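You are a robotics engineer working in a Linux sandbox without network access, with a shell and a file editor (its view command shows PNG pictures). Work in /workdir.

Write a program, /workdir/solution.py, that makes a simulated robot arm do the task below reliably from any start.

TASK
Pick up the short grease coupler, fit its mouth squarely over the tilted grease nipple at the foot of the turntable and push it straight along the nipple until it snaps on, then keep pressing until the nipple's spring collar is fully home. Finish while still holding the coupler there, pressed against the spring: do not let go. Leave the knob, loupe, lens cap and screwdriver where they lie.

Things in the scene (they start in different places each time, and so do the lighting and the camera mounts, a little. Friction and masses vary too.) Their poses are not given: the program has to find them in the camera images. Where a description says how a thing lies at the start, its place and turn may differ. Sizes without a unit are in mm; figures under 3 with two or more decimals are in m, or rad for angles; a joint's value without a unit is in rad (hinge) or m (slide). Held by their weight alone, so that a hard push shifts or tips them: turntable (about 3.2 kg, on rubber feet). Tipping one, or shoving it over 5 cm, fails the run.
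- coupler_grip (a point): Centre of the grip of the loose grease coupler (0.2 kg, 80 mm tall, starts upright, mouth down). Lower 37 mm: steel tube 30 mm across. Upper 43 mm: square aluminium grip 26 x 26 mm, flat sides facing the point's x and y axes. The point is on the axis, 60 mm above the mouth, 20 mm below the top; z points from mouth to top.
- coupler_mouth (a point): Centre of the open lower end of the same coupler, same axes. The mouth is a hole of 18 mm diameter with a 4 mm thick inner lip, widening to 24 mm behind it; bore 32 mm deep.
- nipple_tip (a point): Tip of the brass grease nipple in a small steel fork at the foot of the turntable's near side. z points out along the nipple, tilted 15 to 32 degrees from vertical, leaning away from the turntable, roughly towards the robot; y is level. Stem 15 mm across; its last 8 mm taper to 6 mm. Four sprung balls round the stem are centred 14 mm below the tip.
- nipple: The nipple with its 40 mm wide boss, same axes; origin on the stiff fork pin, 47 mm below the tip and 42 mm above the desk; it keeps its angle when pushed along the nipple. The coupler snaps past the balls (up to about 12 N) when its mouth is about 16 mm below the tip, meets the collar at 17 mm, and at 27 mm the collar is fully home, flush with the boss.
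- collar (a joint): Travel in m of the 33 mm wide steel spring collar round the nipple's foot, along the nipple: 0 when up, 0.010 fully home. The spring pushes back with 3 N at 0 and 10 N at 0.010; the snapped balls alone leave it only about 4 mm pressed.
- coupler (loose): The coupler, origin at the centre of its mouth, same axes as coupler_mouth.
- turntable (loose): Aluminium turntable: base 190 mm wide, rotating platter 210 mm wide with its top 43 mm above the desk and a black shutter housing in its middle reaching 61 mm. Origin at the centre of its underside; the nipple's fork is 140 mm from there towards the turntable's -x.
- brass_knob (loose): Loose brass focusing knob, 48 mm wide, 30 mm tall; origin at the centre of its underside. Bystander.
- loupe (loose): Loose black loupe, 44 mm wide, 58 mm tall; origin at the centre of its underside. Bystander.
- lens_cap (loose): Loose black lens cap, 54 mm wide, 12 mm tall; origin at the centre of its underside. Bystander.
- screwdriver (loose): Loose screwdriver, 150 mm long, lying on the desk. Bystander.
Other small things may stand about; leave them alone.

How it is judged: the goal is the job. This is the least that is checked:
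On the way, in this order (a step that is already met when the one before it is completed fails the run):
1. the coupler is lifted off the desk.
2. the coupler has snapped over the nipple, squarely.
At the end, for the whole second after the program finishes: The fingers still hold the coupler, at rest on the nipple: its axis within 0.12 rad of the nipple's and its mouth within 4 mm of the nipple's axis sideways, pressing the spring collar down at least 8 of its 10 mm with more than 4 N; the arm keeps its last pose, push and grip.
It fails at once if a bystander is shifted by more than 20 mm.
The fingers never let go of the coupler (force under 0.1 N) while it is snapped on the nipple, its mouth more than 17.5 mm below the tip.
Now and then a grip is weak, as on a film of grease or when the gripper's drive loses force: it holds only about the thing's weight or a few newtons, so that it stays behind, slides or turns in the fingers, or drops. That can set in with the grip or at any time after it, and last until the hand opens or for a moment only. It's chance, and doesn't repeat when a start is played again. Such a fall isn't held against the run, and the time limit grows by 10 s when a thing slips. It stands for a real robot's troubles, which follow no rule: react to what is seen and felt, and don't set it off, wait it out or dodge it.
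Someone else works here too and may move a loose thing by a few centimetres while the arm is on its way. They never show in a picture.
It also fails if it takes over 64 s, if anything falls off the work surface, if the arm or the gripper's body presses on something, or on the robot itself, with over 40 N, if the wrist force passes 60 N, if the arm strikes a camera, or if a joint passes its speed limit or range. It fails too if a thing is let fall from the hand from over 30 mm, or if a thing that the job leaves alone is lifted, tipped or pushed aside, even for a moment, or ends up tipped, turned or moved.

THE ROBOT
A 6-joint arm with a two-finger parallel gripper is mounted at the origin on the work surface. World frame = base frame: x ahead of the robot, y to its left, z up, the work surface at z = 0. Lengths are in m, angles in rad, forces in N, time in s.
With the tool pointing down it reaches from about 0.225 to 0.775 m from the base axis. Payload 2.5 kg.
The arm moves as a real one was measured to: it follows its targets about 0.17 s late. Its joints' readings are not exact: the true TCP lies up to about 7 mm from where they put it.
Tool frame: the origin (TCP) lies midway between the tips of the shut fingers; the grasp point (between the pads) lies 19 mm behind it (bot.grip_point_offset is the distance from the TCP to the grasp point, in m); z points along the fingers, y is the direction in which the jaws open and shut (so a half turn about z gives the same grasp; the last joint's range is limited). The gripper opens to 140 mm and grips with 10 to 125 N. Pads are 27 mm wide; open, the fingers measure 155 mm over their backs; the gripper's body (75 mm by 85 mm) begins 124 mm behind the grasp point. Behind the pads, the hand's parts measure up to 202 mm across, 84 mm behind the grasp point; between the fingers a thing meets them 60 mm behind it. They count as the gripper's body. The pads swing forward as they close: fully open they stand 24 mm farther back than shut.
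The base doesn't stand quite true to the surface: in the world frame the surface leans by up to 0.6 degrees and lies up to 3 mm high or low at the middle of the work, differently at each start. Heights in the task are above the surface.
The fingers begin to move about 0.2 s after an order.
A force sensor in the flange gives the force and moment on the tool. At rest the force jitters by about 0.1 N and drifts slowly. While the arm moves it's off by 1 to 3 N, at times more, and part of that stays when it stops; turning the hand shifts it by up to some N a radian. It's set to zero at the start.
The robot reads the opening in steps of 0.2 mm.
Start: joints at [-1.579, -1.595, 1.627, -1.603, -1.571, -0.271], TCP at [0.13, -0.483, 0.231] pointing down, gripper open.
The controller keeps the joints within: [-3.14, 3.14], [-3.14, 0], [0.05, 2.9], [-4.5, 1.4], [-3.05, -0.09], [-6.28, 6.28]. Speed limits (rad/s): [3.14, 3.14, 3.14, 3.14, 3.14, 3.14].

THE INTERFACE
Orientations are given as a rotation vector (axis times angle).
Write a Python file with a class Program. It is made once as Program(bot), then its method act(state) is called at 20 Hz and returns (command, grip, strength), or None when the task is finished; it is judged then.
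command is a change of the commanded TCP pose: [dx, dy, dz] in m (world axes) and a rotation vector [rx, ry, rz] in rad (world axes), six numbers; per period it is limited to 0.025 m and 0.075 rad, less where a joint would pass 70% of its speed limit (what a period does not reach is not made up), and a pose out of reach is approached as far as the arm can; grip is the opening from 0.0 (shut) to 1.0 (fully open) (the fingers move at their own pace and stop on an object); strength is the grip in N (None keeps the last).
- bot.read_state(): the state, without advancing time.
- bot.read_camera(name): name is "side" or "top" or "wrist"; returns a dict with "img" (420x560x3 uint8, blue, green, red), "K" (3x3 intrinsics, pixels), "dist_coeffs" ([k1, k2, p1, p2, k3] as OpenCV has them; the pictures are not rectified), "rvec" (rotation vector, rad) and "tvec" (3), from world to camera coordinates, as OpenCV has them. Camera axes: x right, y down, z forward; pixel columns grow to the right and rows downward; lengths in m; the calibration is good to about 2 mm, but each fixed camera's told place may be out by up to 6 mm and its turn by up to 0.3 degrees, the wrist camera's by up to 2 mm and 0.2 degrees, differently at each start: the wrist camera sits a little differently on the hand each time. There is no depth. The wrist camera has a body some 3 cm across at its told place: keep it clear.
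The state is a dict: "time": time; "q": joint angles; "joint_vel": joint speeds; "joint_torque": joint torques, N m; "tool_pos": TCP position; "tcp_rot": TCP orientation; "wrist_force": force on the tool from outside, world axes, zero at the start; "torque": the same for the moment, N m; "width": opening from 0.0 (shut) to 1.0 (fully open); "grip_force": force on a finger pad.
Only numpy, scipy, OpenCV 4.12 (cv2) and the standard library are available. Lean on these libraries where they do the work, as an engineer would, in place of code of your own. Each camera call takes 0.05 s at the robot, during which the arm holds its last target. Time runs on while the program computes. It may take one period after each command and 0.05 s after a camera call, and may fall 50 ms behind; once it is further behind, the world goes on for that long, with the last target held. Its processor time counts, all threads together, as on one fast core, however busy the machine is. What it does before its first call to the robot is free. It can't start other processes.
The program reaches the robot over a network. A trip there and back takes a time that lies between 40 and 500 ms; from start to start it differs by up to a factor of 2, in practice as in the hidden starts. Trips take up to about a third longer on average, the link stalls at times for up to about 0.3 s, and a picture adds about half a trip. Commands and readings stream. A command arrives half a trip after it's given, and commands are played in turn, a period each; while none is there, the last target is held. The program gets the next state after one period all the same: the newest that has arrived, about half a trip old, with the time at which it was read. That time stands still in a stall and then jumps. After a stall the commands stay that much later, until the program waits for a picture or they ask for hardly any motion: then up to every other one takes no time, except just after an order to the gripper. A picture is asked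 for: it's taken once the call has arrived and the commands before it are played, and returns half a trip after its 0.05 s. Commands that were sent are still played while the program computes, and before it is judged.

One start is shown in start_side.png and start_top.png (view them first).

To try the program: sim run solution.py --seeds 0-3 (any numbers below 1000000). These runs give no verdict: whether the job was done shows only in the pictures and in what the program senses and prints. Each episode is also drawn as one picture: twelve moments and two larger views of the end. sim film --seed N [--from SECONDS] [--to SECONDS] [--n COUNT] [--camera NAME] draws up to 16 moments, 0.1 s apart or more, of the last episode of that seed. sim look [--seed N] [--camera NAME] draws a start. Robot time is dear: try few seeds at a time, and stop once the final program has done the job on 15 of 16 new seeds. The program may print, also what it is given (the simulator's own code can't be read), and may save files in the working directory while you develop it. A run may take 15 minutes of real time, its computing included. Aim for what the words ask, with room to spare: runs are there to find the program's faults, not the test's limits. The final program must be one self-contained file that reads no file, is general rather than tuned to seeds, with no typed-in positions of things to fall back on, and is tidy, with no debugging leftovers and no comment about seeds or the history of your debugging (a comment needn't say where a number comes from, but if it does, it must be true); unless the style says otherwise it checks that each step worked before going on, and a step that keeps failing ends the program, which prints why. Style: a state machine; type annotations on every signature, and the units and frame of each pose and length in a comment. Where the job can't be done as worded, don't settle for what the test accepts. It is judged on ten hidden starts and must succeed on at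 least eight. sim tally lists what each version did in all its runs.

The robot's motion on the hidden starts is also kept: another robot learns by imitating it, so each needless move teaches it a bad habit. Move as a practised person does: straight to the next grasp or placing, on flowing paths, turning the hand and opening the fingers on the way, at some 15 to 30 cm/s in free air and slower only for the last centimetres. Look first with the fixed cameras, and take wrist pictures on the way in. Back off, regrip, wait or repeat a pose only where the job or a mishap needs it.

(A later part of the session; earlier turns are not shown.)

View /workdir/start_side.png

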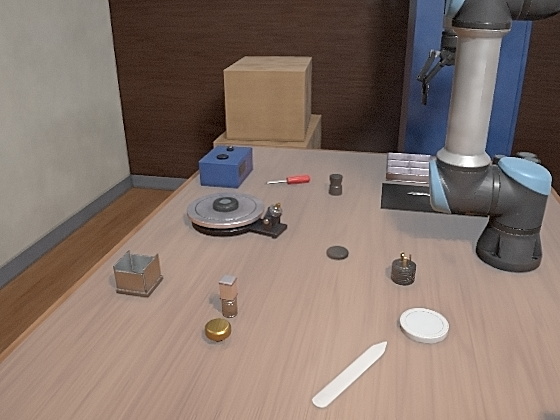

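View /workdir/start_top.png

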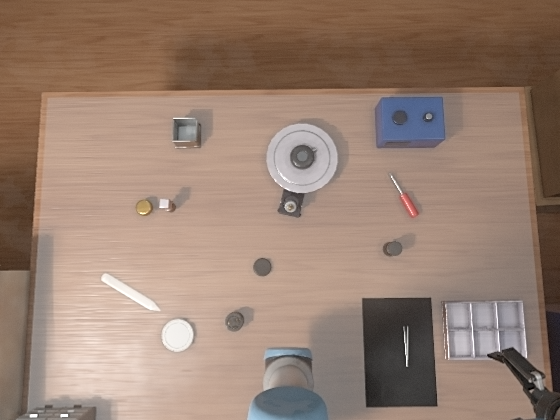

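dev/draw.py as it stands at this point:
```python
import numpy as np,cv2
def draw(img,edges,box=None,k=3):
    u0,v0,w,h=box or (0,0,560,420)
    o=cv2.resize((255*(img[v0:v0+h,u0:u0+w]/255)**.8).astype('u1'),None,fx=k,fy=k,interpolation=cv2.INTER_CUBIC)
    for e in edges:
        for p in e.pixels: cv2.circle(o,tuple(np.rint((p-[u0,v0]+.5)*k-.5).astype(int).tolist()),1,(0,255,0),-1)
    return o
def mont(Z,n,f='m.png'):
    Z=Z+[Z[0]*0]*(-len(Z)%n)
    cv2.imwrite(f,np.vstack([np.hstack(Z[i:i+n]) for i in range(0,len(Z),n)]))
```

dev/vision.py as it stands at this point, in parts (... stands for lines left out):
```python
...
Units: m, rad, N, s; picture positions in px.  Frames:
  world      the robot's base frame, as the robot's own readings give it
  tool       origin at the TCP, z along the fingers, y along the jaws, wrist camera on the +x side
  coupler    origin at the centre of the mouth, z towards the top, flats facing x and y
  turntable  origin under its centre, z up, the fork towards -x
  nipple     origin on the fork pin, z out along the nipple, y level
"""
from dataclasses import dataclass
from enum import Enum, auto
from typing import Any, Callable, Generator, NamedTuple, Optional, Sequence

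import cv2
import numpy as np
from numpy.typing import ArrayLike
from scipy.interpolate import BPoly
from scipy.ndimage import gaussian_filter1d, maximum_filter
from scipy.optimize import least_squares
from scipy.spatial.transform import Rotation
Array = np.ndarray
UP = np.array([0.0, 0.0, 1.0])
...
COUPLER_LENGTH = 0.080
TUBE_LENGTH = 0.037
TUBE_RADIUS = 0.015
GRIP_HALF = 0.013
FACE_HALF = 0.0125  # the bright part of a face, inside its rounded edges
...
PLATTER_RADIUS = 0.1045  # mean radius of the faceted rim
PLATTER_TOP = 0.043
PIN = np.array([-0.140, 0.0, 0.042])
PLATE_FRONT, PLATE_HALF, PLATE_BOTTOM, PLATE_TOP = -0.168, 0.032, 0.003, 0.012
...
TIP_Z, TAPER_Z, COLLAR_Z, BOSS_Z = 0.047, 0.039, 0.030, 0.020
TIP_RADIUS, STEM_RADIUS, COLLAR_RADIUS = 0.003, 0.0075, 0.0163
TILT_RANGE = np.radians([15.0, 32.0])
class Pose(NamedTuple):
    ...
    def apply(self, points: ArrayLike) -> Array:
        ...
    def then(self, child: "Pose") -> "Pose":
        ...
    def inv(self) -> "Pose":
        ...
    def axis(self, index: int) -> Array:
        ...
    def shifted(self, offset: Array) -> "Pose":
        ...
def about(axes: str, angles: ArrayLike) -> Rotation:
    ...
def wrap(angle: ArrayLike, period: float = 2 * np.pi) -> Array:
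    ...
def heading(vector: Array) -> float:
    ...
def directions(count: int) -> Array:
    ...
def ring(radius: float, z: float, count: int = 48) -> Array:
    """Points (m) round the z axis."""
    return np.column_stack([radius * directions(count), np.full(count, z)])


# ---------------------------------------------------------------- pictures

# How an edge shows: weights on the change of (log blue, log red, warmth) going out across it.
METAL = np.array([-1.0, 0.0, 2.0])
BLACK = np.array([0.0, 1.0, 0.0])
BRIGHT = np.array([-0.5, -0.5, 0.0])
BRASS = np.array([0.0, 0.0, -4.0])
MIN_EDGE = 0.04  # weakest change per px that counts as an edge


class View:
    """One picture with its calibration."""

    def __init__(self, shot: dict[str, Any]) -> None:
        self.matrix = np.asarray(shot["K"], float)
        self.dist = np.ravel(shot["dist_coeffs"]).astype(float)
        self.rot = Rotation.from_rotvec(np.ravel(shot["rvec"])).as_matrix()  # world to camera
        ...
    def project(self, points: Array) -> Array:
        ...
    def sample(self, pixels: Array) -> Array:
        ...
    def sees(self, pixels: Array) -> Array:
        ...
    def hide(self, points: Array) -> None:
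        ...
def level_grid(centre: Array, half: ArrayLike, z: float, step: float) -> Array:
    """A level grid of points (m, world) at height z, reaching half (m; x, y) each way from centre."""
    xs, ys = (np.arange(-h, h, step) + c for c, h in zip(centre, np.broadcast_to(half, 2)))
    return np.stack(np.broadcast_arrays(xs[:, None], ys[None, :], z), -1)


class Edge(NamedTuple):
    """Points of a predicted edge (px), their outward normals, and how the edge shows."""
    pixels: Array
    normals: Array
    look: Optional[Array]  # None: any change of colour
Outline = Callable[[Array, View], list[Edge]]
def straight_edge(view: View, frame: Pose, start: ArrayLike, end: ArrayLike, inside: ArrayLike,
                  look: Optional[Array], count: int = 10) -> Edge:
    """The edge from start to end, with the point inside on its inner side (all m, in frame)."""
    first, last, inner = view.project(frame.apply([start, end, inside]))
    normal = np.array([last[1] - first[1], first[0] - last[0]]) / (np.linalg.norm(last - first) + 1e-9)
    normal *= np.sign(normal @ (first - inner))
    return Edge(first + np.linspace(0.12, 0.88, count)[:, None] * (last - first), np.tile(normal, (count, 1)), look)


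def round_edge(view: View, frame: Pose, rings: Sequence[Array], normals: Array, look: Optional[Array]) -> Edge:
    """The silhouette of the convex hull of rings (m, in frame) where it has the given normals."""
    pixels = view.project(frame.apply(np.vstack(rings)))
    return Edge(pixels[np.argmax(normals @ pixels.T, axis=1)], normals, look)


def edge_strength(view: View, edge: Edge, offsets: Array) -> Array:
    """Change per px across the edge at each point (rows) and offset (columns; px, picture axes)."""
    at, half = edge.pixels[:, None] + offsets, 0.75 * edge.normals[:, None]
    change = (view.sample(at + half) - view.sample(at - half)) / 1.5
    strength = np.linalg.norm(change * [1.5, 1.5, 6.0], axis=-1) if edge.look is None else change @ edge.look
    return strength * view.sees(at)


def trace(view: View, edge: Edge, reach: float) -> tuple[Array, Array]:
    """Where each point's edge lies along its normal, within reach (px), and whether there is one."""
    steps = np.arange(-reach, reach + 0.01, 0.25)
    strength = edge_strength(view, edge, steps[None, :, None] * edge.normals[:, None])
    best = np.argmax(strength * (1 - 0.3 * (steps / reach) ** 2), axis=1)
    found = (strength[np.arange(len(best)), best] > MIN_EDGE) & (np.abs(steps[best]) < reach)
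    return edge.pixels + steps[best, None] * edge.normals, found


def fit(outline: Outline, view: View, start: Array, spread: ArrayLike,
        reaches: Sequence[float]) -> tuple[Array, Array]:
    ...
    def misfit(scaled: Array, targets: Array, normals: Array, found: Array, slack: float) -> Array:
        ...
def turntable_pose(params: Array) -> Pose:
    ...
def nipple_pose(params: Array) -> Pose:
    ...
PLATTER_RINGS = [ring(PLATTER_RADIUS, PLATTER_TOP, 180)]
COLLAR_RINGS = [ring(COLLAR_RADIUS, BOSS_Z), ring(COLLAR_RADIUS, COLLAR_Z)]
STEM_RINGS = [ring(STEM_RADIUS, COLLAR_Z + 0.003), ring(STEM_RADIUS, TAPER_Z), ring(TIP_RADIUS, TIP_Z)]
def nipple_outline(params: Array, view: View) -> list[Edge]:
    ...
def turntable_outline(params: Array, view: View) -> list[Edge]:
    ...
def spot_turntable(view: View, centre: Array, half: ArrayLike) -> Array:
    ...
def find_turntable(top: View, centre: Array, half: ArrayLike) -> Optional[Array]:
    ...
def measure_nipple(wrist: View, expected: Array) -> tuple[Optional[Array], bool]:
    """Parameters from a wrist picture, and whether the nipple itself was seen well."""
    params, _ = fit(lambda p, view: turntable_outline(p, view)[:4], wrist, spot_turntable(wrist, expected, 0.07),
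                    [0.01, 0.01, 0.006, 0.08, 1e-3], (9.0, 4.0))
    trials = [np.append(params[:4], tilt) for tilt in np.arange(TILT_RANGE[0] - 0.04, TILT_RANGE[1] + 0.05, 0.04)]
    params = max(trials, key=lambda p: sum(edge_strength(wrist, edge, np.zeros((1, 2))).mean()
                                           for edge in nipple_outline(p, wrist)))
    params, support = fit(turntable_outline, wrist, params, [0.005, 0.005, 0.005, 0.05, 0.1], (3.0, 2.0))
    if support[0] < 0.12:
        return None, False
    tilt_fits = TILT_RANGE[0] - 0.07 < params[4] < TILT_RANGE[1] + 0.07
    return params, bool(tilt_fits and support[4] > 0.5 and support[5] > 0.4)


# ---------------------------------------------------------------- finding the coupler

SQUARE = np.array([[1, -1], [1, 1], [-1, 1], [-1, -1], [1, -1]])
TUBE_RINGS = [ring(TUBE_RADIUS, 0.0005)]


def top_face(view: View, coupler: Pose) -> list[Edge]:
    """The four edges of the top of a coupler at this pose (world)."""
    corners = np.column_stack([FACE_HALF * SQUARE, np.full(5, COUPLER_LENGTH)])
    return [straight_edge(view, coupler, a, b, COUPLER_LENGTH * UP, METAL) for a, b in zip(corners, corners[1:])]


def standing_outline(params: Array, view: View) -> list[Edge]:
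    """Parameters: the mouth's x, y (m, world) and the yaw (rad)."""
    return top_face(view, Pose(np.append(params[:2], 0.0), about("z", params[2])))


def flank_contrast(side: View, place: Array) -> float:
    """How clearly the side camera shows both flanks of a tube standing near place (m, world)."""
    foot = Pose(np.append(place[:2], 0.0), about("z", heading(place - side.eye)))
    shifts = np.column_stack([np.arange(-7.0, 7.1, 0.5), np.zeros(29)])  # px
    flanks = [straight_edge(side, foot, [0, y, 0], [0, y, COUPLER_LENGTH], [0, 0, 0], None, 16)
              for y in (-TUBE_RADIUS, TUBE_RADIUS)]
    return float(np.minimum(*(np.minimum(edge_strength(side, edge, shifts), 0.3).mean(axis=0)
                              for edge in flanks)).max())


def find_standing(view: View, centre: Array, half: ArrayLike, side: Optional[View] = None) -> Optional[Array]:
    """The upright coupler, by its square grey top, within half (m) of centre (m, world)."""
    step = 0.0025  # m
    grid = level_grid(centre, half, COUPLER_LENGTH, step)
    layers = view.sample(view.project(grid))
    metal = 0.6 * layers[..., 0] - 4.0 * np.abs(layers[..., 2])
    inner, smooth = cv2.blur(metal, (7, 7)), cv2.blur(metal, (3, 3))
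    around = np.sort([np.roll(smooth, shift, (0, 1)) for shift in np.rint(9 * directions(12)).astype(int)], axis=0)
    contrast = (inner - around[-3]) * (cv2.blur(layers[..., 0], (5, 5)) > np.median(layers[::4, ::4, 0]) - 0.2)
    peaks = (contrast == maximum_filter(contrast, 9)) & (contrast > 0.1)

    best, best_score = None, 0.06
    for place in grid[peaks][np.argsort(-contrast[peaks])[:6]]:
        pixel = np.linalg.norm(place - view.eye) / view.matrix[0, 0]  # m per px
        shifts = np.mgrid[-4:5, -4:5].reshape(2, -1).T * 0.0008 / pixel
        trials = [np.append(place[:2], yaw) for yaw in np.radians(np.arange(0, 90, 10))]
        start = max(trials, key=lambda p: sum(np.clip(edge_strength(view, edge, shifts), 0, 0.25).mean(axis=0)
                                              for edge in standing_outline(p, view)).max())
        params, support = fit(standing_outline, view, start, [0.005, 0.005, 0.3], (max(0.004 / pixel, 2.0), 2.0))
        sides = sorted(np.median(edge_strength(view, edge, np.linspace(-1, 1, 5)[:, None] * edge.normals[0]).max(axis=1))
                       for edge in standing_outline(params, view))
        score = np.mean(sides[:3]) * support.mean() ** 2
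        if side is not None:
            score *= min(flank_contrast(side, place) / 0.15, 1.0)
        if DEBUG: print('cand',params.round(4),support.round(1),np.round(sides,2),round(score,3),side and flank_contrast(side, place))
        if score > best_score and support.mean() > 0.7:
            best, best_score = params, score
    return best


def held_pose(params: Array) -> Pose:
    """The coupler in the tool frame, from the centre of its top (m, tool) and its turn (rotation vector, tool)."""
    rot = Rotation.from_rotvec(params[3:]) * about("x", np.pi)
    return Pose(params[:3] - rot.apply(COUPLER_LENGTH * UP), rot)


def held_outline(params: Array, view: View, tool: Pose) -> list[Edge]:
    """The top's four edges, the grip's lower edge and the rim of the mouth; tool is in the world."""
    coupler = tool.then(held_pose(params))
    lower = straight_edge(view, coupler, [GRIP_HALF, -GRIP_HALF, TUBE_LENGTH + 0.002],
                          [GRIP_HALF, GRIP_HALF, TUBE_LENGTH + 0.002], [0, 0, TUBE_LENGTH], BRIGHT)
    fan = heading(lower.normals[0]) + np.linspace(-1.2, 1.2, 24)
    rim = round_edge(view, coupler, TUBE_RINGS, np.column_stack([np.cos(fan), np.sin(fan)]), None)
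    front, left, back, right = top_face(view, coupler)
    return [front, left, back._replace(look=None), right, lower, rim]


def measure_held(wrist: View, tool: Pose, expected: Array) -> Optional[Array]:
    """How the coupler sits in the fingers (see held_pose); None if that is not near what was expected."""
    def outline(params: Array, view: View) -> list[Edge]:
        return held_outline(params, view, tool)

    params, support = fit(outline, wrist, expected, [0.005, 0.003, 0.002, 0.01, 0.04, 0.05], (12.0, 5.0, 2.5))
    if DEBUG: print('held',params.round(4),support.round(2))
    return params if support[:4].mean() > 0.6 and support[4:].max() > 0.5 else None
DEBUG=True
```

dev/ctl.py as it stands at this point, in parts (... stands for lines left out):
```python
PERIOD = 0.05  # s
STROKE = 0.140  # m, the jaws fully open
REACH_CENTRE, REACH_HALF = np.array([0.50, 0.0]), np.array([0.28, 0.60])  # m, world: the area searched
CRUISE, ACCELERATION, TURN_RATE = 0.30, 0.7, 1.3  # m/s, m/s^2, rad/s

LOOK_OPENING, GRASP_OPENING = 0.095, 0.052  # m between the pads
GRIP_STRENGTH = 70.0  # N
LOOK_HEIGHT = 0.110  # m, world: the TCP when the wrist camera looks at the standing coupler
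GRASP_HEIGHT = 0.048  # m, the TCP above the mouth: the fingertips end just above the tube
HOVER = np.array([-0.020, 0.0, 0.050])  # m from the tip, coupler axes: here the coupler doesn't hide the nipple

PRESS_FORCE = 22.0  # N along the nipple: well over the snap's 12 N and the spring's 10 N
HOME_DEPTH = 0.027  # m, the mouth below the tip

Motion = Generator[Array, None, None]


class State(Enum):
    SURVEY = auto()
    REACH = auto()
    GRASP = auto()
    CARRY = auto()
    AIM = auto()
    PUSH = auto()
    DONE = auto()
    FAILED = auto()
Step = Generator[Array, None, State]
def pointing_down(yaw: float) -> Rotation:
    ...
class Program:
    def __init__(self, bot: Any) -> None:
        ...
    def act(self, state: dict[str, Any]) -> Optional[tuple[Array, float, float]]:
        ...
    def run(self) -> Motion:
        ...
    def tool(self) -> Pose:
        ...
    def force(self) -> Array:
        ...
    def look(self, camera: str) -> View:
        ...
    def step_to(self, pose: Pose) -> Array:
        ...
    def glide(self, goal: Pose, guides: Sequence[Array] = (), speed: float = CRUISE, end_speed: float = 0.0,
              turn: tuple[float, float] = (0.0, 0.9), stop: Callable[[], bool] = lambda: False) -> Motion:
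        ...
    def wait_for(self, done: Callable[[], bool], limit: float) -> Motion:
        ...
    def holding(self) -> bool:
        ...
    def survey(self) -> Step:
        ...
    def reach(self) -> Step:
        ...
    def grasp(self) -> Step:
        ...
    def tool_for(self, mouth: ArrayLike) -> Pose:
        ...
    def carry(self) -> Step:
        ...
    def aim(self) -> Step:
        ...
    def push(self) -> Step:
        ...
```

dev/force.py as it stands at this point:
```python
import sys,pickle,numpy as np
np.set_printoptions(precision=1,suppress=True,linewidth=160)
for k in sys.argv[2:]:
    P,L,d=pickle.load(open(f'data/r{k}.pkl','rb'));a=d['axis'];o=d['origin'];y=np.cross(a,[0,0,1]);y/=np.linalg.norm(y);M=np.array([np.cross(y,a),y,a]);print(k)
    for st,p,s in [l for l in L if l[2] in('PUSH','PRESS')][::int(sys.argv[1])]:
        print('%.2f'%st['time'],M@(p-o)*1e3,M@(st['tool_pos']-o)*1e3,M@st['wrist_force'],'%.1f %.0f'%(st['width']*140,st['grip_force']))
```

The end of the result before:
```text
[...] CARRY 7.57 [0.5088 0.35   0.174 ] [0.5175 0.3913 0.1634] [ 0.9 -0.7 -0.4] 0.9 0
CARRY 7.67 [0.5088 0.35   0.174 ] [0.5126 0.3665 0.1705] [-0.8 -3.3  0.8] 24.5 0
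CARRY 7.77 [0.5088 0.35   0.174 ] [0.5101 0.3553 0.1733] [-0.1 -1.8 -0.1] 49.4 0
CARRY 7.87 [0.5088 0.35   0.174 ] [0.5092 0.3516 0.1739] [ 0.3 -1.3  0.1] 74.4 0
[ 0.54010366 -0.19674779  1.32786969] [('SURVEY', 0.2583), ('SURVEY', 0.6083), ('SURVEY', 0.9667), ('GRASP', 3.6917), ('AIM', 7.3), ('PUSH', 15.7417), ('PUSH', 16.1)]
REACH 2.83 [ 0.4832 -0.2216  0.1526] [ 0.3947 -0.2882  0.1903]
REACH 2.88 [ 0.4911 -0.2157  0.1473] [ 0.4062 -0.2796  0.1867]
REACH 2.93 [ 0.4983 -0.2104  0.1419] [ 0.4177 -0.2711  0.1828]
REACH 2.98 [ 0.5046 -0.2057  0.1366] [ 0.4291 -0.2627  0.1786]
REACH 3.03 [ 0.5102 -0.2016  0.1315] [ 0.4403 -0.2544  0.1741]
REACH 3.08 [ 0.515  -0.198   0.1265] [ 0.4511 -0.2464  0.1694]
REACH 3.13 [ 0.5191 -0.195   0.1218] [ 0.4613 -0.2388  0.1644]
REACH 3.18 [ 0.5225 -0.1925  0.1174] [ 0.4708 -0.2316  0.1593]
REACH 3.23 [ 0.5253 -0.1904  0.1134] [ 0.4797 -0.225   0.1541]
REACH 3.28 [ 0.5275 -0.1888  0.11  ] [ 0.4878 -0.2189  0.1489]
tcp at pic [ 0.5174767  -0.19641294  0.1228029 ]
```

```bash
cd /workdir; python3 - <<'E'
s=open('dev/vision.py').read()
def cut(a,b,new):
    global s
    i=s.index(a);j=s.index(b,i) if b else len(s);s=s[:i]+new+s[j:]
cut("# How an edge shows","class View",'''Probe = Callable[[float], Array]  # (log blue, log red, warmth) this many px outside an edge
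Look = Callable[[Probe], Array]  # how strongly an edge of one kind shows
MIN_EDGE = 0.04  # the weakest that counts


def change(probe: Probe) -> Array:
    return (probe(0.75) - probe(-0.75)) / 1.5


def metal(probe: Probe) -> Array:
    return change(probe) @ [-1.0, 0.0, 2.0]


def black(probe: Probe) -> Array:
    return change(probe) @ [0.0, 1.0, 0.0]


def bright(probe: Probe) -> Array:
    return change(probe) @ [-0.5, -0.5, 0.0]


def brass(probe: Probe) -> Array:
    return change(probe) @ [0.0, 0.0, -4.0]


def any_change(probe: Probe) -> Array:
    return np.linalg.norm(change(probe) * [1.0, 1.0, 4.0], axis=-1)


def dark_line(probe: Probe) -> Array:
    return (np.minimum(probe(-2.0), probe(2.0)) - probe(0.0)) @ [0.5, 0.5, 0.0]


''')
cut("def edge_strength","def trace",'''def edge_strength(view: View, edge: Edge, offsets: Array) -> Array:
    """How strongly the edge shows at each point (rows) and offset (columns; px, picture axes)."""
    at = edge.pixels[:, None] + offsets
    return edge.look(lambda out: view.sample(at + out * edge.normals[:, None])) * view.sees(at)


def match(view: View, edges: Sequence[Edge], offsets: Array = np.zeros((1, 2))) -> Array:
    """How well a whole outline matches the picture at each offset (px, picture axes)."""
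    return np.mean([np.clip(edge_strength(view, edge, offsets), 0, 0.2).mean(axis=0) for edge in edges], axis=0)


''')
s=s.replace("look: Optional[Array]  # None: any change of colour","look: Look").replace("look: Optional[Array]","look: Look")
for a in("METAL","BLACK","BRIGHT","BRASS"): s=s.replace(", %s)"%a,", %s)"%a.lower())
cut("    params = max(trials, key=lambda p: sum(edge_strength(wrist","    params, support = fit(turntable_outline, wrist","    params = max(trials, key=lambda p: match(wrist, nipple_outline(p, wrist))[0])\n")
cut("SQUARE = ",None,'''SQUARE = np.array([[1, -1], [1, 1], [-1, 1], [-1, -1], [1, -1]])
MOUTH_RINGS = [ring(TUBE_RADIUS, 0.0005)]


def grey_spots(view: View, centre: Array, half: ArrayLike, z: float) -> Array:
    """Small light-grey patches on the warm desk (m, world), at height z within half (m) of centre."""
    grid = level_grid(centre, half, z, 0.0025)
    pixels = view.project(grid)
    layers = view.sample(pixels)
    grey = 0.6 * layers[..., 0] - 4.0 * np.abs(layers[..., 2])
    inner, smooth = cv2.blur(grey, (7, 7)), cv2.blur(grey, (3, 3))
    around = np.sort([np.roll(smooth, shift, (0, 1)) for shift in np.rint(9 * directions(12)).astype(int)], axis=0)
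    light = cv2.blur(layers[..., 0], (5, 5)) > np.median(layers[::4, ::4, 0]) - 0.2
    contrast = (inner - around[-4]) * light * view.sees(pixels)
    peaks = (contrast == maximum_filter(contrast, 9)) & (contrast > 0.1)
    return grid[peaks][np.argsort(-contrast[peaks])[:8]]


def best_start(outline: Outline, view: View, spot: Array, yaws: Array, half: float) -> tuple[Array, float]:
    """The x, y (m, world) within half (m) of spot and the yaw (rad) that match best, and how well."""
    places = level_grid(spot, half, spot[2], 0.001).reshape(-1, 3)
    offsets = view.project(places) - view.project(spot)
    scores = np.array([match(view, outline(np.append(spot[:2], yaw), view), offsets) for yaw in yaws])
    turn, place = np.unravel_index(np.argmax(scores), scores.shape)
    return np.append(places[place, :2], yaws[turn]), float(scores.max())


def top_face(view: View, coupler: Pose) -> list[Edge]:
    """The four edges of the top of a coupler at this pose (world), starting on its +x side."""
    corners = np.column_stack([FACE_HALF * SQUARE, np.full(5, COUPLER_LENGTH)])
    return [straight_edge(view, coupler, a, b, COUPLER_LENGTH * UP, metal) for a, b in zip(corners, corners[1:])]


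def standing_outline(params: Array, view: View) -> list[Edge]:
    """Parameters: the mouth's x, y (m, world) and the yaw (rad)."""
    return top_face(view, Pose(np.append(params[:2], 0.0), about("z", params[2])))


def flank_contrast(side: View, place: Array) -> float:
    """How clearly the side camera shows both flanks of a tube standing near place (m, world)."""
    foot = Pose(np.append(place[:2], 0.0), about("z", heading(place - side.eye)))
    offsets = np.column_stack([np.linspace(-7.0, 7.0, 29), np.zeros(29)])  # px
    flanks = [straight_edge(side, foot, [0, y, 0], [0, y, COUPLER_LENGTH], [0, 0, 0], any_change, 16)
              for y in (-TUBE_RADIUS, TUBE_RADIUS)]
    return float(np.minimum(*(match(side, [flank], offsets) for flank in flanks)).max())


def find_standing(view: View, centre: Array, half: ArrayLike, side: Optional[View] = None) -> Optional[Array]:
    """The upright coupler (see standing_outline), by its square top, within half (m) of centre (m, world)."""
    best, best_score = None, 0.05
    for spot in grey_spots(view, centre, half, COUPLER_LENGTH):
        start, score = best_start(standing_outline, view, spot, np.radians(np.arange(0, 90, 10)), 0.005)
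        if score < best_score:
            continue
        params, support = fit(standing_outline, view, start, [0.005, 0.005, 0.3], (2.5, 2.0))
        score = match(view, standing_outline(params, view))[0] * support.mean() ** 2
        score *= support.min() > 0.45 if side is None else min(flank_contrast(side, spot) / 0.1, 1.0)
        if score > best_score:
            best, best_score = params, score
    return best


def lying_outline(params: Array, view: View) -> list[Edge]:
    """Parameters: x, y (m, world) of the middle of the square grip, and the heading (rad) of the mouth."""
    frame = Pose(np.append(params[:2], TUBE_RADIUS), about("z", params[2]))  # x along the axis, z up
    end = (COUPLER_LENGTH - TUBE_LENGTH) / 2 - 0.001  # m, half the length of the grip's face
    mouth, face = (COUPLER_LENGTH + TUBE_LENGTH) / 2, GRIP_HALF * UP
    edges = [straight_edge(view, frame, face + [-end, -FACE_HALF, 0], face + [-end, FACE_HALF, 0], face, metal)]
    for side in (-1, 1):
        y = side * FACE_HALF
        edges.append(straight_edge(view, frame, face + [-end, y, 0], face + [end, y, 0], face, metal))
        y = side * TUBE_RADIUS
        edges.append(straight_edge(view, frame, [end, y, 0], [mouth, y, 0], [0, 0, 0], any_change))
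    return edges


def find_lying(view: View, centre: Array, half: ArrayLike) -> Optional[Array]:
    """The coupler on its side (see lying_outline), within half (m) of centre (m, world)."""
    # m, frame of lying_outline: pairs of points on the grip, on the tube and past the mouth
    patches = np.array([[x, y, GRIP_HALF] for x in (0.0, 0.040, 0.075) for y in (-0.009, 0.009)])
    best, best_score = None, 0.06
    for spot in grey_spots(view, centre, half, TUBE_RADIUS + GRIP_HALF):
        for first in (0, 180):
            start, _ = best_start(lying_outline, view, spot, np.radians(np.arange(first, first + 180, 10)), 0.010)
            params, support = fit(lying_outline, view, start, [0.005, 0.005, 0.2], (3.0, 2.0))
            frame = Pose(np.append(params[:2], TUBE_RADIUS), about("z", params[2]))
            layers = view.sample(view.project(frame.apply(patches)).reshape(3, 2, 2))
            grip, tube, past = (0.6 * layers[..., 0] - 4.0 * np.abs(layers[..., 2])).mean(axis=1)
            score = match(view, lying_outline(params, view))[0] * support.mean() ** 2
            if score > best_score and grip > max(tube, past) + 0.05:
                best, best_score = params, score
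    return best


def held_pose(params: Array) -> Pose:
    """The coupler in the tool frame, from the centre of its top (m, tool) and its turn (rotation vector, tool)."""
    rot = Rotation.from_rotvec(params[3:]) * about("x", np.pi)
    return Pose(params[:3] - rot.apply(COUPLER_LENGTH * UP), rot)


def held_outline(params: Array, view: View, tool: Pose) -> list[Edge]:
    """The top's four edges, the grip's lower edge and the rim of the mouth; tool is in the world."""
    coupler = tool.then(held_pose(params))
    near, left, far, right = top_face(view, coupler)
    z = TUBE_LENGTH + 0.0015  # m, coupler frame
    lower = straight_edge(view, coupler, [GRIP_HALF, -GRIP_HALF, z], [GRIP_HALF, GRIP_HALF, z], z * UP, dark_line)
    fan = heading(lower.normals[0]) + np.linspace(-1.2, 1.2, 24)
    rim = round_edge(view, coupler, MOUTH_RINGS, np.column_stack([np.cos(fan), np.sin(fan)]), any_change)
    return [near._replace(look=dark_line), left, far._replace(look=any_change), right, lower, rim]


def measure_held(wrist: View, tool: Pose, expected: Array) -> Optional[Array]:
    """How the coupler sits in the fingers (see held_pose), also after a slide or a turn; tool is in the world."""
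    outline = partial(held_outline, tool=tool)

    def refine(start: Array) -> tuple[Array, float]:
        shifts = np.mgrid[-6:6.1:0.5, -3:3.1:1.0, 0:1].reshape(3, -1).T / 1000  # m, tool
        offsets = wrist.project(tool.apply(shifts)) - wrist.project(tool.pos)
        shift = shifts[np.argmax(match(wrist, outline(start, wrist), offsets))]
        params, support = fit(outline, wrist, start + np.append(shift, np.zeros(3)),
                              [0.003, 0.003, 0.002, 0.01, 0.04, 0.05], (4.0, 2.5))
        return params, float(np.average(support, weights=[2, 1, 2, 1, 2, 2]))

    params, support = refine(expected)
    if support < 0.7:
        trials = [expected + [0.015 * -pitch + across, 0, slide, 0, pitch, 0]
                  for slide in np.arange(-0.024, 0.025, 0.006) for pitch in np.arange(-0.4, 0.41, 0.08)
                  for across in (0.0,)]
        offsets = np.mgrid[-4:5:2, -8:9].reshape(2, -1).T  # px
        trials.sort(key=lambda p: -match(wrist, outline(p, wrist), offsets).max())
        params, support = max([(params, support), *map(refine, trials[:3])], key=lambda found: found[1])
    return params if support > 0.6 else None
''')
s=s.replace("""[0.015 * -pitch + across, 0, slide, 0, pitch, 0]
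                  for slide in np.arange(-0.024, 0.025, 0.006) for pitch in np.arange(-0.4, 0.41, 0.08)
                  for across in (0.0,)]""","""[-0.015 * pitch, 0, slide, 0, pitch, 0]
                  for slide in np.arange(-0.024, 0.025, 0.006) for pitch in np.arange(-0.4, 0.41, 0.08)]""")
s=s.replace("from dataclasses import dataclass\nfrom enum import Enum, auto\n","from collections import Counter\nfrom enum import Enum, auto\nfrom functools import partial\n")
open('dev/vision.py','w').write(s)
E
cat > dev/ctl.py <<'E'


# ---------------------------------------------------------------- the robot

PERIOD = 0.05  # s
STROKE = 0.140  # m, the jaws fully open
REACH_CENTRE, REACH_HALF = np.array([0.50, 0.0]), np.array([0.28, 0.60])  # m, world: the area searched
CRUISE, ACCELERATION, TURN_RATE = 0.28, 0.7, 1.3  # m/s, m/s^2, rad/s

LOOK_OPENING, GRASP_OPENING = 0.095, 0.052  # m between the pads
GRIP_STRENGTH = 60.0  # N
LOOK_HEIGHT = 0.115  # m, world: the TCP when the wrist camera looks at the coupler
SEARCH_HEIGHT = 0.200  # m, world: the TCP when it looks for a fallen coupler
GRASP_HEIGHT = 0.054  # m, world: the TCP with the fingertips on the square grip, clear of the tube
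LYING_LEAN = np.radians(40.0)  # of the tool from the vertical when it takes a coupler that lies on its side
HOVER = np.array([-0.020, 0.0, 0.052])  # m, tip frame (see tool_for): here the mouth doesn't hide the nipple

PUSH_SPEED, CREEP_SPEED = 0.015, 0.0005  # m/s
PRESS_FORCE, PRESS_LIMIT = 17.0, 30.0  # N along the nipple: over the snap's 12 N and the spring's 10 N
HOME_DEPTH, DEPTH_DOUBT = 0.027, 0.010  # m: the mouth below the tip, and how far the cameras may be out in that
MAX_VISITS = 6  # of any one state


class State(Enum):
    SURVEY = auto()
    REACH = auto()
    GRASP = auto()
    CARRY = auto()
    AIM = auto()
    PUSH = auto()
    CONFIRM = auto()
    SLIPPED = auto()
    SET_DOWN = auto()
    SEARCH = auto()
    STAND_UP = auto()
    DONE = auto()
    FAILED = auto()


Motion = Generator[Array, None, None]  # yields one command per period
Step = Generator[Array, None, State]  # the same, and returns the next state


def pointing_down(place: Array, height: float, yaw: float) -> Pose:
    """The tool (world) at height over place (m, world), its x axis at the heading yaw."""
    return Pose(np.append(place[:2], height), about("z", yaw) * about("x", np.pi))


class Program:
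    """The state machine: each state is the method of its name."""

    def __init__(self, bot: Any) -> None:
        self.bot = bot
        self.now: dict[str, Any] = bot.read_state()
        self.start = self.target = self.tool()  # the first and the commanded TCP, world
        self.opening = STROKE  # m, commanded
        self.state = State.SURVEY
        self.trouble = ""
        self.top: View  # the desk at the start
        self.mount: Pose  # the tool in the wrist camera's frame
        self.turntable: Array  # see nipple_pose
        self.standing: Array  # see standing_outline
        self.lying: Array  # see lying_outline
        self.held: Array  # see held_pose
        self.floor = 0.0  # m, world: the desk's height as last measured
        self.slip_at = self.start.pos  # m, world: the TCP when the grip last gave way
        self.slid_in_push = False
        self.commands = self.run()

    def act(self, state: dict[str, Any]) -> Optional[tuple[Array, float, float]]:
        self.now = state
        command = next(self.commands, None)
        return None if command is None else (command, self.opening / STROKE, GRIP_STRENGTH)

    def run(self) -> Motion:
        visits: Counter[State] = Counter()
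        while self.state not in (State.DONE, State.FAILED) and visits[self.state] < MAX_VISITS:
            visits[self.state] += 1
            self.state = yield from getattr(self, self.state.name.lower())()
        if self.state is not State.DONE:
            print(f"Giving up: {self.trouble}.")

    def mishap(self, trouble: str, remedy: State) -> State:
        self.trouble = trouble
        print(f"{self.now['time']:.1f} s: {trouble}.")
        return remedy

    # ------------------------------------------------------------ senses

    def tool(self) -> Pose:
        """The TCP as last read, world."""
        return Pose(np.array(self.now["tool_pos"]), Rotation.from_rotvec(self.now["tcp_rot"]))

    def force(self) -> Array:
        """N, world axes."""
        return np.array(self.now["wrist_force"])

    def holding(self) -> bool:
        return 0.018 < self.now["width"] * STROKE < 0.033

    def firm(self) -> bool:
        return self.holding() and self.now["grip_force"] > 0.5 * GRIP_STRENGTH

    def opened(self) -> bool:
        return self.now["width"] * STROKE > 0.7 * self.opening

    def arrived(self) -> bool:
        return bool(np.linalg.norm(self.tool().pos - self.target.pos) < 0.002)

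    def look(self, camera: str) -> View:
        view = View(self.bot.read_camera(camera))
        self.now = self.bot.read_state()
        return view

    def tool_in(self, wrist: View) -> Pose:
        """The TCP (world) at the moment a wrist picture was taken."""
        return Pose(wrist.eye, Rotation.from_matrix(wrist.rot.T)).then(self.mount)

    # ------------------------------------------------------------ plans

    def tool_for(self, mouth: ArrayLike) -> Pose:
        """The TCP (world) that holds the coupler square to the nipple with its mouth here (m, tip frame).

        The tip frame has z out along the nipple and x level, so that the lower pad bears the leaning coupler.
        """
        tip = nipple_pose(self.turntable).then(Pose(TIP_Z * UP, about("z", -np.pi / 2)))
        return Pose(tip.apply(mouth), tip.rot).then(held_pose(self.held).inv())

    def depth(self, tool: Pose) -> float:
        """How far the mouth is below the tip (m, along the nipple) with the TCP here (world)."""
        return float((self.tool_for(0 * UP).pos - tool.pos) @ nipple_pose(self.turntable).axis(2))

    def handy_yaw(self) -> float:
        """The heading (rad, world) of the tool's x axis on the nipple."""
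        return float(self.turntable[3] - np.pi / 2)

    def grasp_yaw(self, preferred: float, margin: float) -> float:
        """The yaw (rad, world) square to the flats, near preferred, with the fingers margin (m) from dark things."""
        fingers = np.vstack([level_grid([0, side * (GRASP_OPENING / 2 + 0.004)], [0.014, 0.004 + margin],
                                        GRASP_HEIGHT, 0.002).reshape(-1, 3) for side in (-1, 1)])  # m, coupler frame
        yaws = preferred + wrap(self.standing[2] - preferred + np.array([0, np.pi / 2]), np.pi)
        red = self.top.sample(self.top.project(fingers @ about("z", -yaws).as_matrix()
                                               + np.append(self.standing[:2], 0.0)))[..., 1]
        crowding = np.maximum((red < np.percentile(red, 75) - 0.6).mean(axis=1) - 0.04, 0)
        return float(yaws[np.argmin(np.abs(yaws - preferred) + 40 * crowding)])

    # ------------------------------------------------------------ motions

    def step_to(self, pose: Pose) -> Array:
        """The command that makes pose (world) the target."""
        command = np.concatenate([pose.pos - self.target.pos, (pose.rot * self.target.rot.inv()).as_rotvec()])
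        self.target = pose
        return command

    def glide(self, goal: Pose, guides: Sequence[Array] = (), speed: float = CRUISE, end_speed: float = 0.0,
              turn: tuple[float, float] = (0.0, 0.9)) -> Motion:
        """Move to goal (world) on the Bezier curve that guides (m, world) shape; turn in that share of the time."""
        start = self.target
        path = BPoly(np.array([start.pos, *guides, goal.pos])[:, None], [0, 1])(np.linspace(0, 1, 200))
        pieces = np.linalg.norm(np.diff(path, axis=0), axis=1) + 1e-9  # m
        gone = np.append(0.0, np.cumsum(pieces))  # m
        speeds = np.sqrt(np.minimum(2 * ACCELERATION * gone, end_speed ** 2 + ACCELERATION * (gone[-1] - gone)))
        speeds = np.minimum(speeds, speed)
        times = np.append(0.0, np.cumsum(2 * pieces / (speeds[1:] + speeds[:-1])))
        rotation = (goal.rot * start.rot.inv()).as_rotvec()
        duration = max(times[-1], 1.5 * np.linalg.norm(rotation) / TURN_RATE / (turn[1] - turn[0]))
        for share in np.linspace(0, 1, int(duration / PERIOD) + 2)[1:]:
            pos = np.array([np.interp(share * times[-1], times, column) for column in path.T])
            turned = np.interp(share, turn, [0, 1])
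            yield self.step_to(Pose(pos, Rotation.from_rotvec(turned ** 2 * (3 - 2 * turned) * rotation) * start.rot))

    def while_firm(self, motion: Motion) -> Generator[Array, None, bool]:
        """Follow motion; if the grip gives way, brake and return False."""
        for command in motion:
            yield command
            if not self.firm():
                self.slip_at = self.tool().pos
                for share in (0.8, 0.6, 0.4, 0.2):
                    yield self.step_to(self.target.shifted(share * command[:3]))
                return False
        return True

    def wait_for(self, done: Callable[[], bool], limit: float = 2.0) -> Generator[Array, None, bool]:
        """Hold still until done, for at most limit (s)."""
        for _ in range(round(limit / PERIOD)):
            if done():
                return True
            yield np.zeros(6)
        return done()

    def touch_down(self, lowest: float) -> Motion:
        """Sink until the desk is felt, at most until the TCP is at lowest (m, world)."""
        yield from self.wait_for(self.arrived)
        free = self.force()[2]  # N
        for _ in range(round(12.0 / PERIOD)):
            if self.force()[2] - free > 5.0 or self.target.pos[2] <= lowest:
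                break
            lead = self.tool().pos[2] - self.target.pos[2]  # m
            yield self.step_to(self.target.shifted(-np.clip(0.0015 - lead, CREEP_SPEED * PERIOD, 0.0003) * UP))
        yield self.step_to(self.target.shifted((self.tool().pos[2] - self.target.pos[2]) * UP))

    def let_go(self) -> Step:
        """Open on a coupler that stands on the desk, to take it afresh."""
        self.opening = GRASP_OPENING
        yield from self.wait_for(self.opened)
        return State.REACH

    # ------------------------------------------------------------ the job's states

    def survey(self) -> Step:
        """Find the turntable and the coupler with the fixed cameras."""
        self.top, side = self.look("top"), self.look("side")
        turntable = find_turntable(self.top, REACH_CENTRE - PIN[:2], REACH_HALF)
        if turntable is None:
            yield np.zeros(6)
            return self.mishap("the turntable is not to be seen", State.SURVEY)
        self.top.hide(nipple_pose(turntable).apply(ring(0.025, COLLAR_Z)))
        standing = find_standing(self.top, REACH_CENTRE, REACH_HALF, side)
        if standing is None:
            yield np.zeros(6)
            return self.mishap("the coupler is not to be seen", State.SURVEY)
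        wrist = self.look("wrist")
        self.mount = Pose(wrist.shift, Rotation.from_matrix(wrist.rot)).then(self.tool())
        self.turntable, self.standing = turntable, standing
        return State.REACH

    def reach(self) -> Step:
        """Swing in over the coupler."""
        here = self.target.pos
        above = pointing_down(self.standing, LOOK_HEIGHT, self.grasp_yaw(self.handy_yaw(), 0.012))
        if here[2] < COUPLER_LENGTH:
            yield from self.glide(Pose(above.pos, self.target.rot), [np.append(here[:2], LOOK_HEIGHT)])
            here = self.target.pos
        self.opening = LOOK_OPENING
        arc = min(0.08, 0.3 * np.linalg.norm(above.pos - here))  # m
        yield from self.glide(above, [0.85 * above.pos + 0.15 * here + arc * UP], end_speed=0.08)
        yield from self.wait_for(self.opened)
        return State.GRASP

    def grasp(self) -> Step:
        """See where the coupler stands now, go down round its grip and close."""
        standing = find_standing(self.look("wrist"), self.standing, 0.09)
        if standing is None:
            self.slip_at = self.target.pos
            return self.mishap("the coupler no longer stands where it did", State.SEARCH)
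        self.standing = standing
        goal = pointing_down(standing, GRASP_HEIGHT, self.grasp_yaw(heading(self.target.axis(0)), 0.002))
        over = Pose(np.append(standing[:2], LOOK_HEIGHT), goal.rot)
        self.opening = GRASP_OPENING
        if (goal.rot * self.target.rot.inv()).magnitude() > 0.6 or np.linalg.norm(over.pos - self.target.pos) > 0.05:
            yield from self.glide(over)
        yield from self.glide(goal, [over.pos, over.pos], speed=0.15, turn=(0.0, 0.5))
        self.opening = 0.0
        if not (yield from self.wait_for(self.firm)):
            return self.mishap("the fingers got no firm hold of the coupler", (yield from self.let_go()))
        self.held = np.array([0.0, 0.0, GRASP_HEIGHT - self.floor - COUPLER_LENGTH, 0.0, 0.0, 0.0])
        return State.CARRY

    def carry(self) -> Step:
        """Lift, and arc over the bystanders to just off the nipple's tip, tilting on the way."""
        here, goal = self.target.pos, self.tool_for(HOVER)
        rise = max(goal.pos[2] - here[2], 0.0) * UP  # m
        guides = [here + 0.75 * rise, here + 1.1 * rise, 0.2 * here + 0.8 * goal.pos + 0.3 * rise]
        if not (yield from self.while_firm(self.glide(goal, guides, turn=(0.15, 0.9)))):
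            return self.mishap("the grip gave way while carrying", State.SLIPPED)
        return State.AIM

    def aim(self) -> Step:
        """Measure the nipple and the held coupler in one picture, and bring the mouth in along the nipple."""
        wrist = self.look("wrist")
        tool = self.tool_in(wrist)
        if not self.firm():
            self.slip_at = tool.pos
            return self.mishap("the grip gave way over the nipple", State.SLIPPED)
        wrist.hide(tool.then(held_pose(self.held)).apply(np.vstack([ring(0.019, 0.0), ring(0.023, COUPLER_LENGTH)])))
        wrist.hide(tool.apply([[0.016, side * y, z] for side in (-1, 1)
                               for y, z in ((0.024, 0.0), (0.06, -0.05), (0.06, -0.13))]))  # m, tool: the fingers
        turntable, nipple_seen = measure_nipple(wrist, self.turntable)
        wrist.clear[:] = 1.0
        if not nipple_seen:
            if turntable is not None:
                self.turntable = np.array([*turntable[:2], self.floor, turntable[3], TILT_RANGE.mean()])
            yield from self.glide(self.tool_for(1.5 * HOVER))
            return self.mishap("the nipple is not in clear view", State.AIM)
        self.held[2] -= turntable[2] - self.floor
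        self.turntable, self.floor = turntable, turntable[2]
        held = measure_held(wrist, tool, self.held)
        if held is None or abs(held[4]) > 0.25 or held[2] > -0.012:
            return self.mishap("the coupler sits badly in the fingers", State.SET_DOWN)
        self.held = held
        guides = [self.tool_for(height * UP).pos for height in (0.040, 0.030)]
        firm = yield from self.while_firm(self.glide(self.tool_for(0.008 * UP), guides, speed=0.12,
                                                     end_speed=PUSH_SPEED, turn=(0.0, 0.7)))
        if not firm and self.depth(Pose(self.slip_at, tool.rot)) < -0.025:
            return self.mishap("the grip gave way over the nipple", State.SLIPPED)
        self.slid_in_push = not firm
        return State.PUSH

    def push(self) -> Step:
        """Push along the nipple, giving way sideways, until the coupler rests on a hard stop.

        Readings come late, so the target may lead the measured TCP only by what is sure to be left
        before the stop; the spring's growing force tells how little that is.
        """
        inward = -nipple_pose(self.turntable).axis(2)
        free = self.force()  # N, world: the reading without contact
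        loose_at = self.now["time"]  # s: when the press was last out of its band
        deadline = self.now["time"] + 25.0  # s
        while self.now["time"] - loose_at < 0.6:
            if self.now["width"] * STROKE < 0.018:
                self.slip_at = self.tool().pos
                yield from self.glide(self.target.shifted(-0.06 * inward))
                return self.mishap("the coupler left the fingers at the nipple", State.SEARCH)
            if self.now["time"] > deadline or self.depth(self.target) > HOME_DEPTH + 0.055:
                return self.mishap("the push met no stop", State.FAILED)
            self.slid_in_push |= not self.firm()
            contact = self.force() - free  # N, world
            press = -contact @ inward  # N
            if self.depth(self.tool()) < -0.004 and np.linalg.norm(contact) < 3.0:
                free += 0.25 * contact
            room = np.interp(press, [4.0, 7.0], [0.0045, 0.0011]) - (self.target.pos - self.tool().pos) @ inward  # m
            advance = 0.0  # m
            if not PRESS_FORCE < press < PRESS_LIMIT:
                loose_at = self.now["time"]
                advance = (np.clip(room, CREEP_SPEED * PERIOD, PUSH_SPEED * PERIOD) if press <= PRESS_FORCE
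                           else -CREEP_SPEED * PERIOD)
            sideways = contact + press * inward  # N, world
            give = 1e-4 * PERIOD * sideways * (1 - 2.0 / max(np.linalg.norm(sideways), 2.0))  # m, world
            yield self.step_to(self.target.shifted(advance * inward + give))
        return State.CONFIRM

    def confirm(self) -> Step:
        """Make sure that the stop is the boss and not the tip or the balls."""
        if self.slid_in_push or self.depth(self.tool()) > HOME_DEPTH + DEPTH_DOUBT / 2:
            wrist = self.look("wrist")
            held = measure_held(wrist, self.tool_in(wrist), self.held)
            print("The coupler may have slid during the push" + (", by how much is not to be seen." if held is None else "."))
            self.held = self.held if held is None else held
        depth = self.depth(self.tool())
        if depth > HOME_DEPTH - DEPTH_DOUBT:
            print(f"Pressed home: a hard stop with the mouth about {1000 * depth:.0f} mm below the tip.")
            return State.DONE
        yield from self.glide(self.target.shifted(0.035 * nipple_pose(self.turntable).axis(2)), speed=0.05)
        return self.mishap(f"the coupler jammed {1000 * depth:.0f} mm below the tip", State.CARRY)

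    # ------------------------------------------------------------ states after a mishap

    def slipped(self) -> Step:
        """Once the arm has stopped, feel what has become of the coupler."""
        yield from self.wait_for(lambda: self.arrived() or not self.holding())
        if self.firm():
            return State.CARRY
        if self.holding():
            return State.SET_DOWN
        stayed = np.linalg.norm(self.slip_at[:2] - self.standing[:2]) < 0.015
        return State.REACH if stayed else State.SEARCH

    def set_down(self) -> Step:
        """Stand a badly held coupler back where it came from."""
        wrist = self.look("wrist")
        held = measure_held(wrist, self.tool_in(wrist), self.held)
        place = Pose(np.append(self.standing[:2], self.floor), about("z", heading(self.target.axis(0))))
        goal = place.then(held_pose(self.held if held is None else held).inv())
        short = goal.shifted((0.035 if held is None else 0.016) * UP)
        arc = min(0.12, 2 * np.linalg.norm((short.pos - self.target.pos)[:2]))  # m
        for command in self.glide(short, [self.target.pos + arc / 3 * UP, *2 * [short.pos + arc * UP]], speed=0.18):
            yield command
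            if not self.holding():
                self.slip_at = self.tool().pos
                return self.mishap("the coupler fell", State.SEARCH)
        yield from self.touch_down(goal.pos[2] - 0.006)
        return (yield from self.let_go())

    def search(self) -> Step:
        """Look for the fallen coupler from above the slip, then with the top camera and the arm out of its way."""
        above = pointing_down((self.slip_at + self.target.pos) / 2, SEARCH_HEIGHT, heading(self.target.axis(0)))
        for pose, camera in ((above, "wrist"), (self.start, "top")):
            self.opening = STROKE
            yield from self.glide(pose)
            yield from self.wait_for(self.arrived)
            view = self.look(camera)
            view.hide(nipple_pose(self.turntable).apply(np.vstack([ring(0.025, BOSS_Z), ring(0.025, 0.115)])))
            standing = find_standing(view, above.pos, 0.3)
            if standing is not None:
                self.standing = standing
                return State.REACH
            lying = find_lying(view, above.pos, 0.3)
            if lying is not None:
                self.lying = lying
                return State.STAND_UP
        return self.mishap("the coupler is not to be found on the desk", State.FAILED)

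    def stand_up(self) -> Step:
        """Take the lying coupler with a leaning hand, and stand it on its mouth where it stood before."""
        def tool_yaw() -> float:
            return self.handy_yaw() + wrap(self.lying[2] - self.handy_yaw(), np.pi)

        yield from self.glide(pointing_down(self.lying, LOOK_HEIGHT, tool_yaw()))
        lying = find_lying(self.look("wrist"), self.lying, 0.07)
        if lying is None:
            return self.mishap("the fallen coupler is not where it seemed to be", State.SEARCH)
        self.lying = lying
        to_mouth = about("z", lying[2]).apply([1.0, 0.0, 0.0])
        across = np.cross(to_mouth, UP)
        lean = Rotation.from_rotvec(LYING_LEAN * across) * pointing_down(lying, 0.0, tool_yaw()).rot
        low = Pose(np.append(lying[:2], self.floor / 2 + 0.022) + 0.006 * to_mouth, lean)
        self.opening = GRASP_OPENING
        yield from self.glide(low, [low.pos + 0.06 * UP], speed=0.15, turn=(0.0, 0.6))
        if not (yield from self.wait_for(self.arrived)):
            return self.mishap("the fallen coupler is out of reach", State.FAILED)
        yield from self.touch_down(-0.005)
        self.floor = self.target.pos[2] - 0.0135 * np.sin(LYING_LEAN)  # a pad's corner touches first
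        yield from self.glide(self.target.shifted(0.005 * UP))
        self.opening = 0.0
        if not (yield from self.wait_for(self.firm)):
            yield from self.let_go()
            yield from self.glide(self.target.shifted(0.1 * UP))
            return self.mishap("the fingers got no firm hold of the fallen coupler", State.SEARCH)

        mouth = np.append(lying[:2], self.floor + TUBE_RADIUS) + (COUPLER_LENGTH + TUBE_LENGTH) / 2 * to_mouth
        upright = about("z", self.handy_yaw() - tool_yaw()) * Rotation.from_rotvec(-np.pi / 2 * across)
        goal = Pose(np.append(self.standing[:2], self.floor + 0.010) + upright.apply(self.target.pos - mouth),
                    upright * self.target.rot)
        guides = [*2 * [self.target.pos + 0.17 * UP], *2 * [goal.pos + 0.12 * UP]]
        yield from self.glide(goal, guides, speed=0.2, turn=(0.15, 0.8))
        if not self.holding():
            self.slip_at = low.pos
            yield from self.glide(self.target.shifted(0.06 * UP))
            return self.mishap("the coupler fell while being stood up", State.SEARCH)
        yield from self.touch_down(goal.pos[2] - 0.020)
        return (yield from self.let_go())
E
cat > dev/t3.py <<'E'
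from vision import *
from draw import *
import pickle,glob,time
np.set_printoptions(precision=4,suppress=True,linewidth=150)
Z=[]
for f in sorted(glob.glob('data/drop/*')):
    P,L,d=pickle.load(open(f,'rb'));c=P[4]['state']['tool_pos'];print(f)
    t=View(P[0]);t.hide(nipple_pose(d['turntable']).apply(ring(.025,.03)));print(find_standing(t,np.array([.5,0]),[.28,.6],View(P[1])),find_standing(View(P[3]),d['coupler'],.09),d['coupler'])
    for i in (4,6,7):
        t0=time.process_time();v=View(P[i]);v.hide(nipple_pose(d['turntable']).apply(np.vstack([ring(0.025, BOSS_Z), ring(0.025, 0.115)])))
        print(i,find_standing(v,c,.3),find_lying(v,c,.3),round(time.process_time()-t0,2))
for k in('48827','29526','69258'):
    P,L,d=pickle.load(open(f'data/r{k}.pkl','rb'))
    for c in (P[4],P[-2]):
      v=View(c);tool=Pose(v.eye,Rotation.from_matrix(v.rot.T)).then(Pose(d['mount'][0],Rotation.from_rotvec(d['mount'][1])))
      for e in ([0]*6,[0,0,.02,0,0,0],[0,0,-.012,0,0,0],[-.003,0,0,0,.2,0]):
        t0=time.process_time();print(k,e,measure_held(v,tool,np.array([0,0,-.032-d['turntable'][2],0,0,0])+e),round(time.process_time()-t0,2))
E
OMP_NUM_THREADS=1 python3 dev/t3.py
```

```text
data/drop/r17057.pkl
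[0.5288 0.4484 0.754 ] [0.5302 0.4547 0.7462] [0.5302 0.4548 0.7448]
4 None [0.5827 0.2769 2.3185] 0.68
6 None [0.5829 0.273  2.3314] 0.4
7 None [0.5776 0.2722 2.3041] 0.66
data/drop/r22556.pkl
[0.4722 0.2259 0.515 ] [0.4725 0.2271 0.4548] [0.4725 0.2271 0.455 ]
4 None [0.4375 0.1825 0.0634] 0.44
6 None [0.4377 0.1806 0.0589] 0.18
7 None [0.44   0.1822 0.048 ] 0.67
data/drop/r46743.pkl
[ 0.5098 -0.3154  1.1168] [ 0.5186 -0.314   1.1687] [ 0.5185 -0.3141  1.157 ]
4 None [ 0.6102 -0.1417  3.6551] 0.67
6 None [ 0.6119 -0.1412  3.6568] 0.28
7 [0.7542 0.0425 1.4388] [ 0.6017 -0.1432  3.7373] 0.63
data/drop/r49900.pkl
[0.5434 0.4428 0.9723] [0.5325 0.475  0.9539] [0.5324 0.475  0.9414]
4 [0.531  0.4768 0.9867] [0.3694 0.4909 4.0316] 0.55
6 [0.5281 0.4765 0.9754] [0.567  0.5208 4.5298] 0.43
7 [0.5286 0.4653 0.9888] [0.5341 0.4792 4.5447] 0.62
48827 [0, 0, 0, 0, 0, 0] [ 0.0064  0.001  -0.0466 -0.0047 -0.0206  0.0149] 0.04
48827 [0, 0, 0.02, 0, 0, 0] [-0.0004  0.0025 -0.025   0.0076 -0.0141 -0.0061] 0.03
48827 [0, 0, -0.012, 0, 0, 0] [ 0.0038  0.001  -0.0395  0.0061 -0.3362  0.0112] 0.19
48827 [-0.003, 0, 0, 0, 0.2, 0] [ 0.0056  0.001  -0.0444 -0.004  -0.0401  0.0087] 0.18
48827 [0, 0, 0, 0, 0, 0] [ 0.0066  0.0009 -0.047  -0.0138 -0.0159  0.0131] 0.02
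48827 [0, 0, 0.02, 0, 0, 0] [ 0.0036  0.001  -0.0388  0.0033 -0.3375  0.003 ] 0.18
48827 [0, 0, -0.012, 0, 0, 0] [ 0.004   0.001  -0.0398  0.0042 -0.3389  0.008 ] 0.18
48827 [-0.003, 0, 0, 0, 0.2, 0] [ 0.0054  0.001  -0.0443 -0.0059 -0.0416  0.0172] 0.17
29526 [0, 0, 0, 0, 0, 0] [ 0.0035  0.0009 -0.0379  0.0047 -0.3384  0.0206] 0.17
29526 [0, 0, 0.02, 0, 0, 0] [-0.0019  0.0022 -0.0207  0.0074 -0.012  -0.0104] 0.03
29526 [0, 0, -0.012, 0, 0, 0] [ 0.0035  0.0009 -0.0379  0.0047 -0.3384  0.0206] 0.17
29526 [-0.003, 0, 0, 0, 0.2, 0] [ 0.005   0.0008 -0.042  -0.0086 -0.0402  0.0107] 0.17
29526 [0, 0, 0, 0, 0, 0] [ 0.0037  0.0009 -0.0385  0.0075 -0.3369  0.0185] 0.17
29526 [0, 0, 0.02, 0, 0, 0] [-0.0017  0.0022 -0.0211  0.0016 -0.0144 -0.0154] 0.03
29526 [0, 0, -0.012, 0, 0, 0] [ 0.0037  0.0009 -0.0385  0.0075 -0.3369  0.0185] 0.17
29526 [-0.003, 0, 0, 0, 0.2, 0] [ 0.0052  0.0008 -0.0424 -0.0122 -0.0431  0.0036] 0.19
69258 [0, 0, 0, 0, 0, 0] None 0.18
69258 [0, 0, 0.02, 0, 0, 0] [-0.0079 -0.001  -0.0293  0.0029  0.3819  0.003 ] 0.17
69258 [0, 0, -0.012, 0, 0, 0] None 0.17
69258 [-0.003, 0, 0, 0, 0.2, 0] [-0.0061 -0.0011 -0.0307  0.0054  0.5112  0.0234] 0.18
69258 [0, 0, 0, 0, 0, 0] None 0.19
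69258 [0, 0, 0.02, 0, 0, 0] None 0.18
69258 [0, 0, -0.012, 0, 0, 0] [-0.0095 -0.0007 -0.0316 -0.0104  0.3719 -0.0007] 0.18
69258 [-0.003, 0, 0, 0, 0.2, 0] [-0.0049 -0.0021 -0.0194  0.0074  0.6136 -0.0245] 0.18
```

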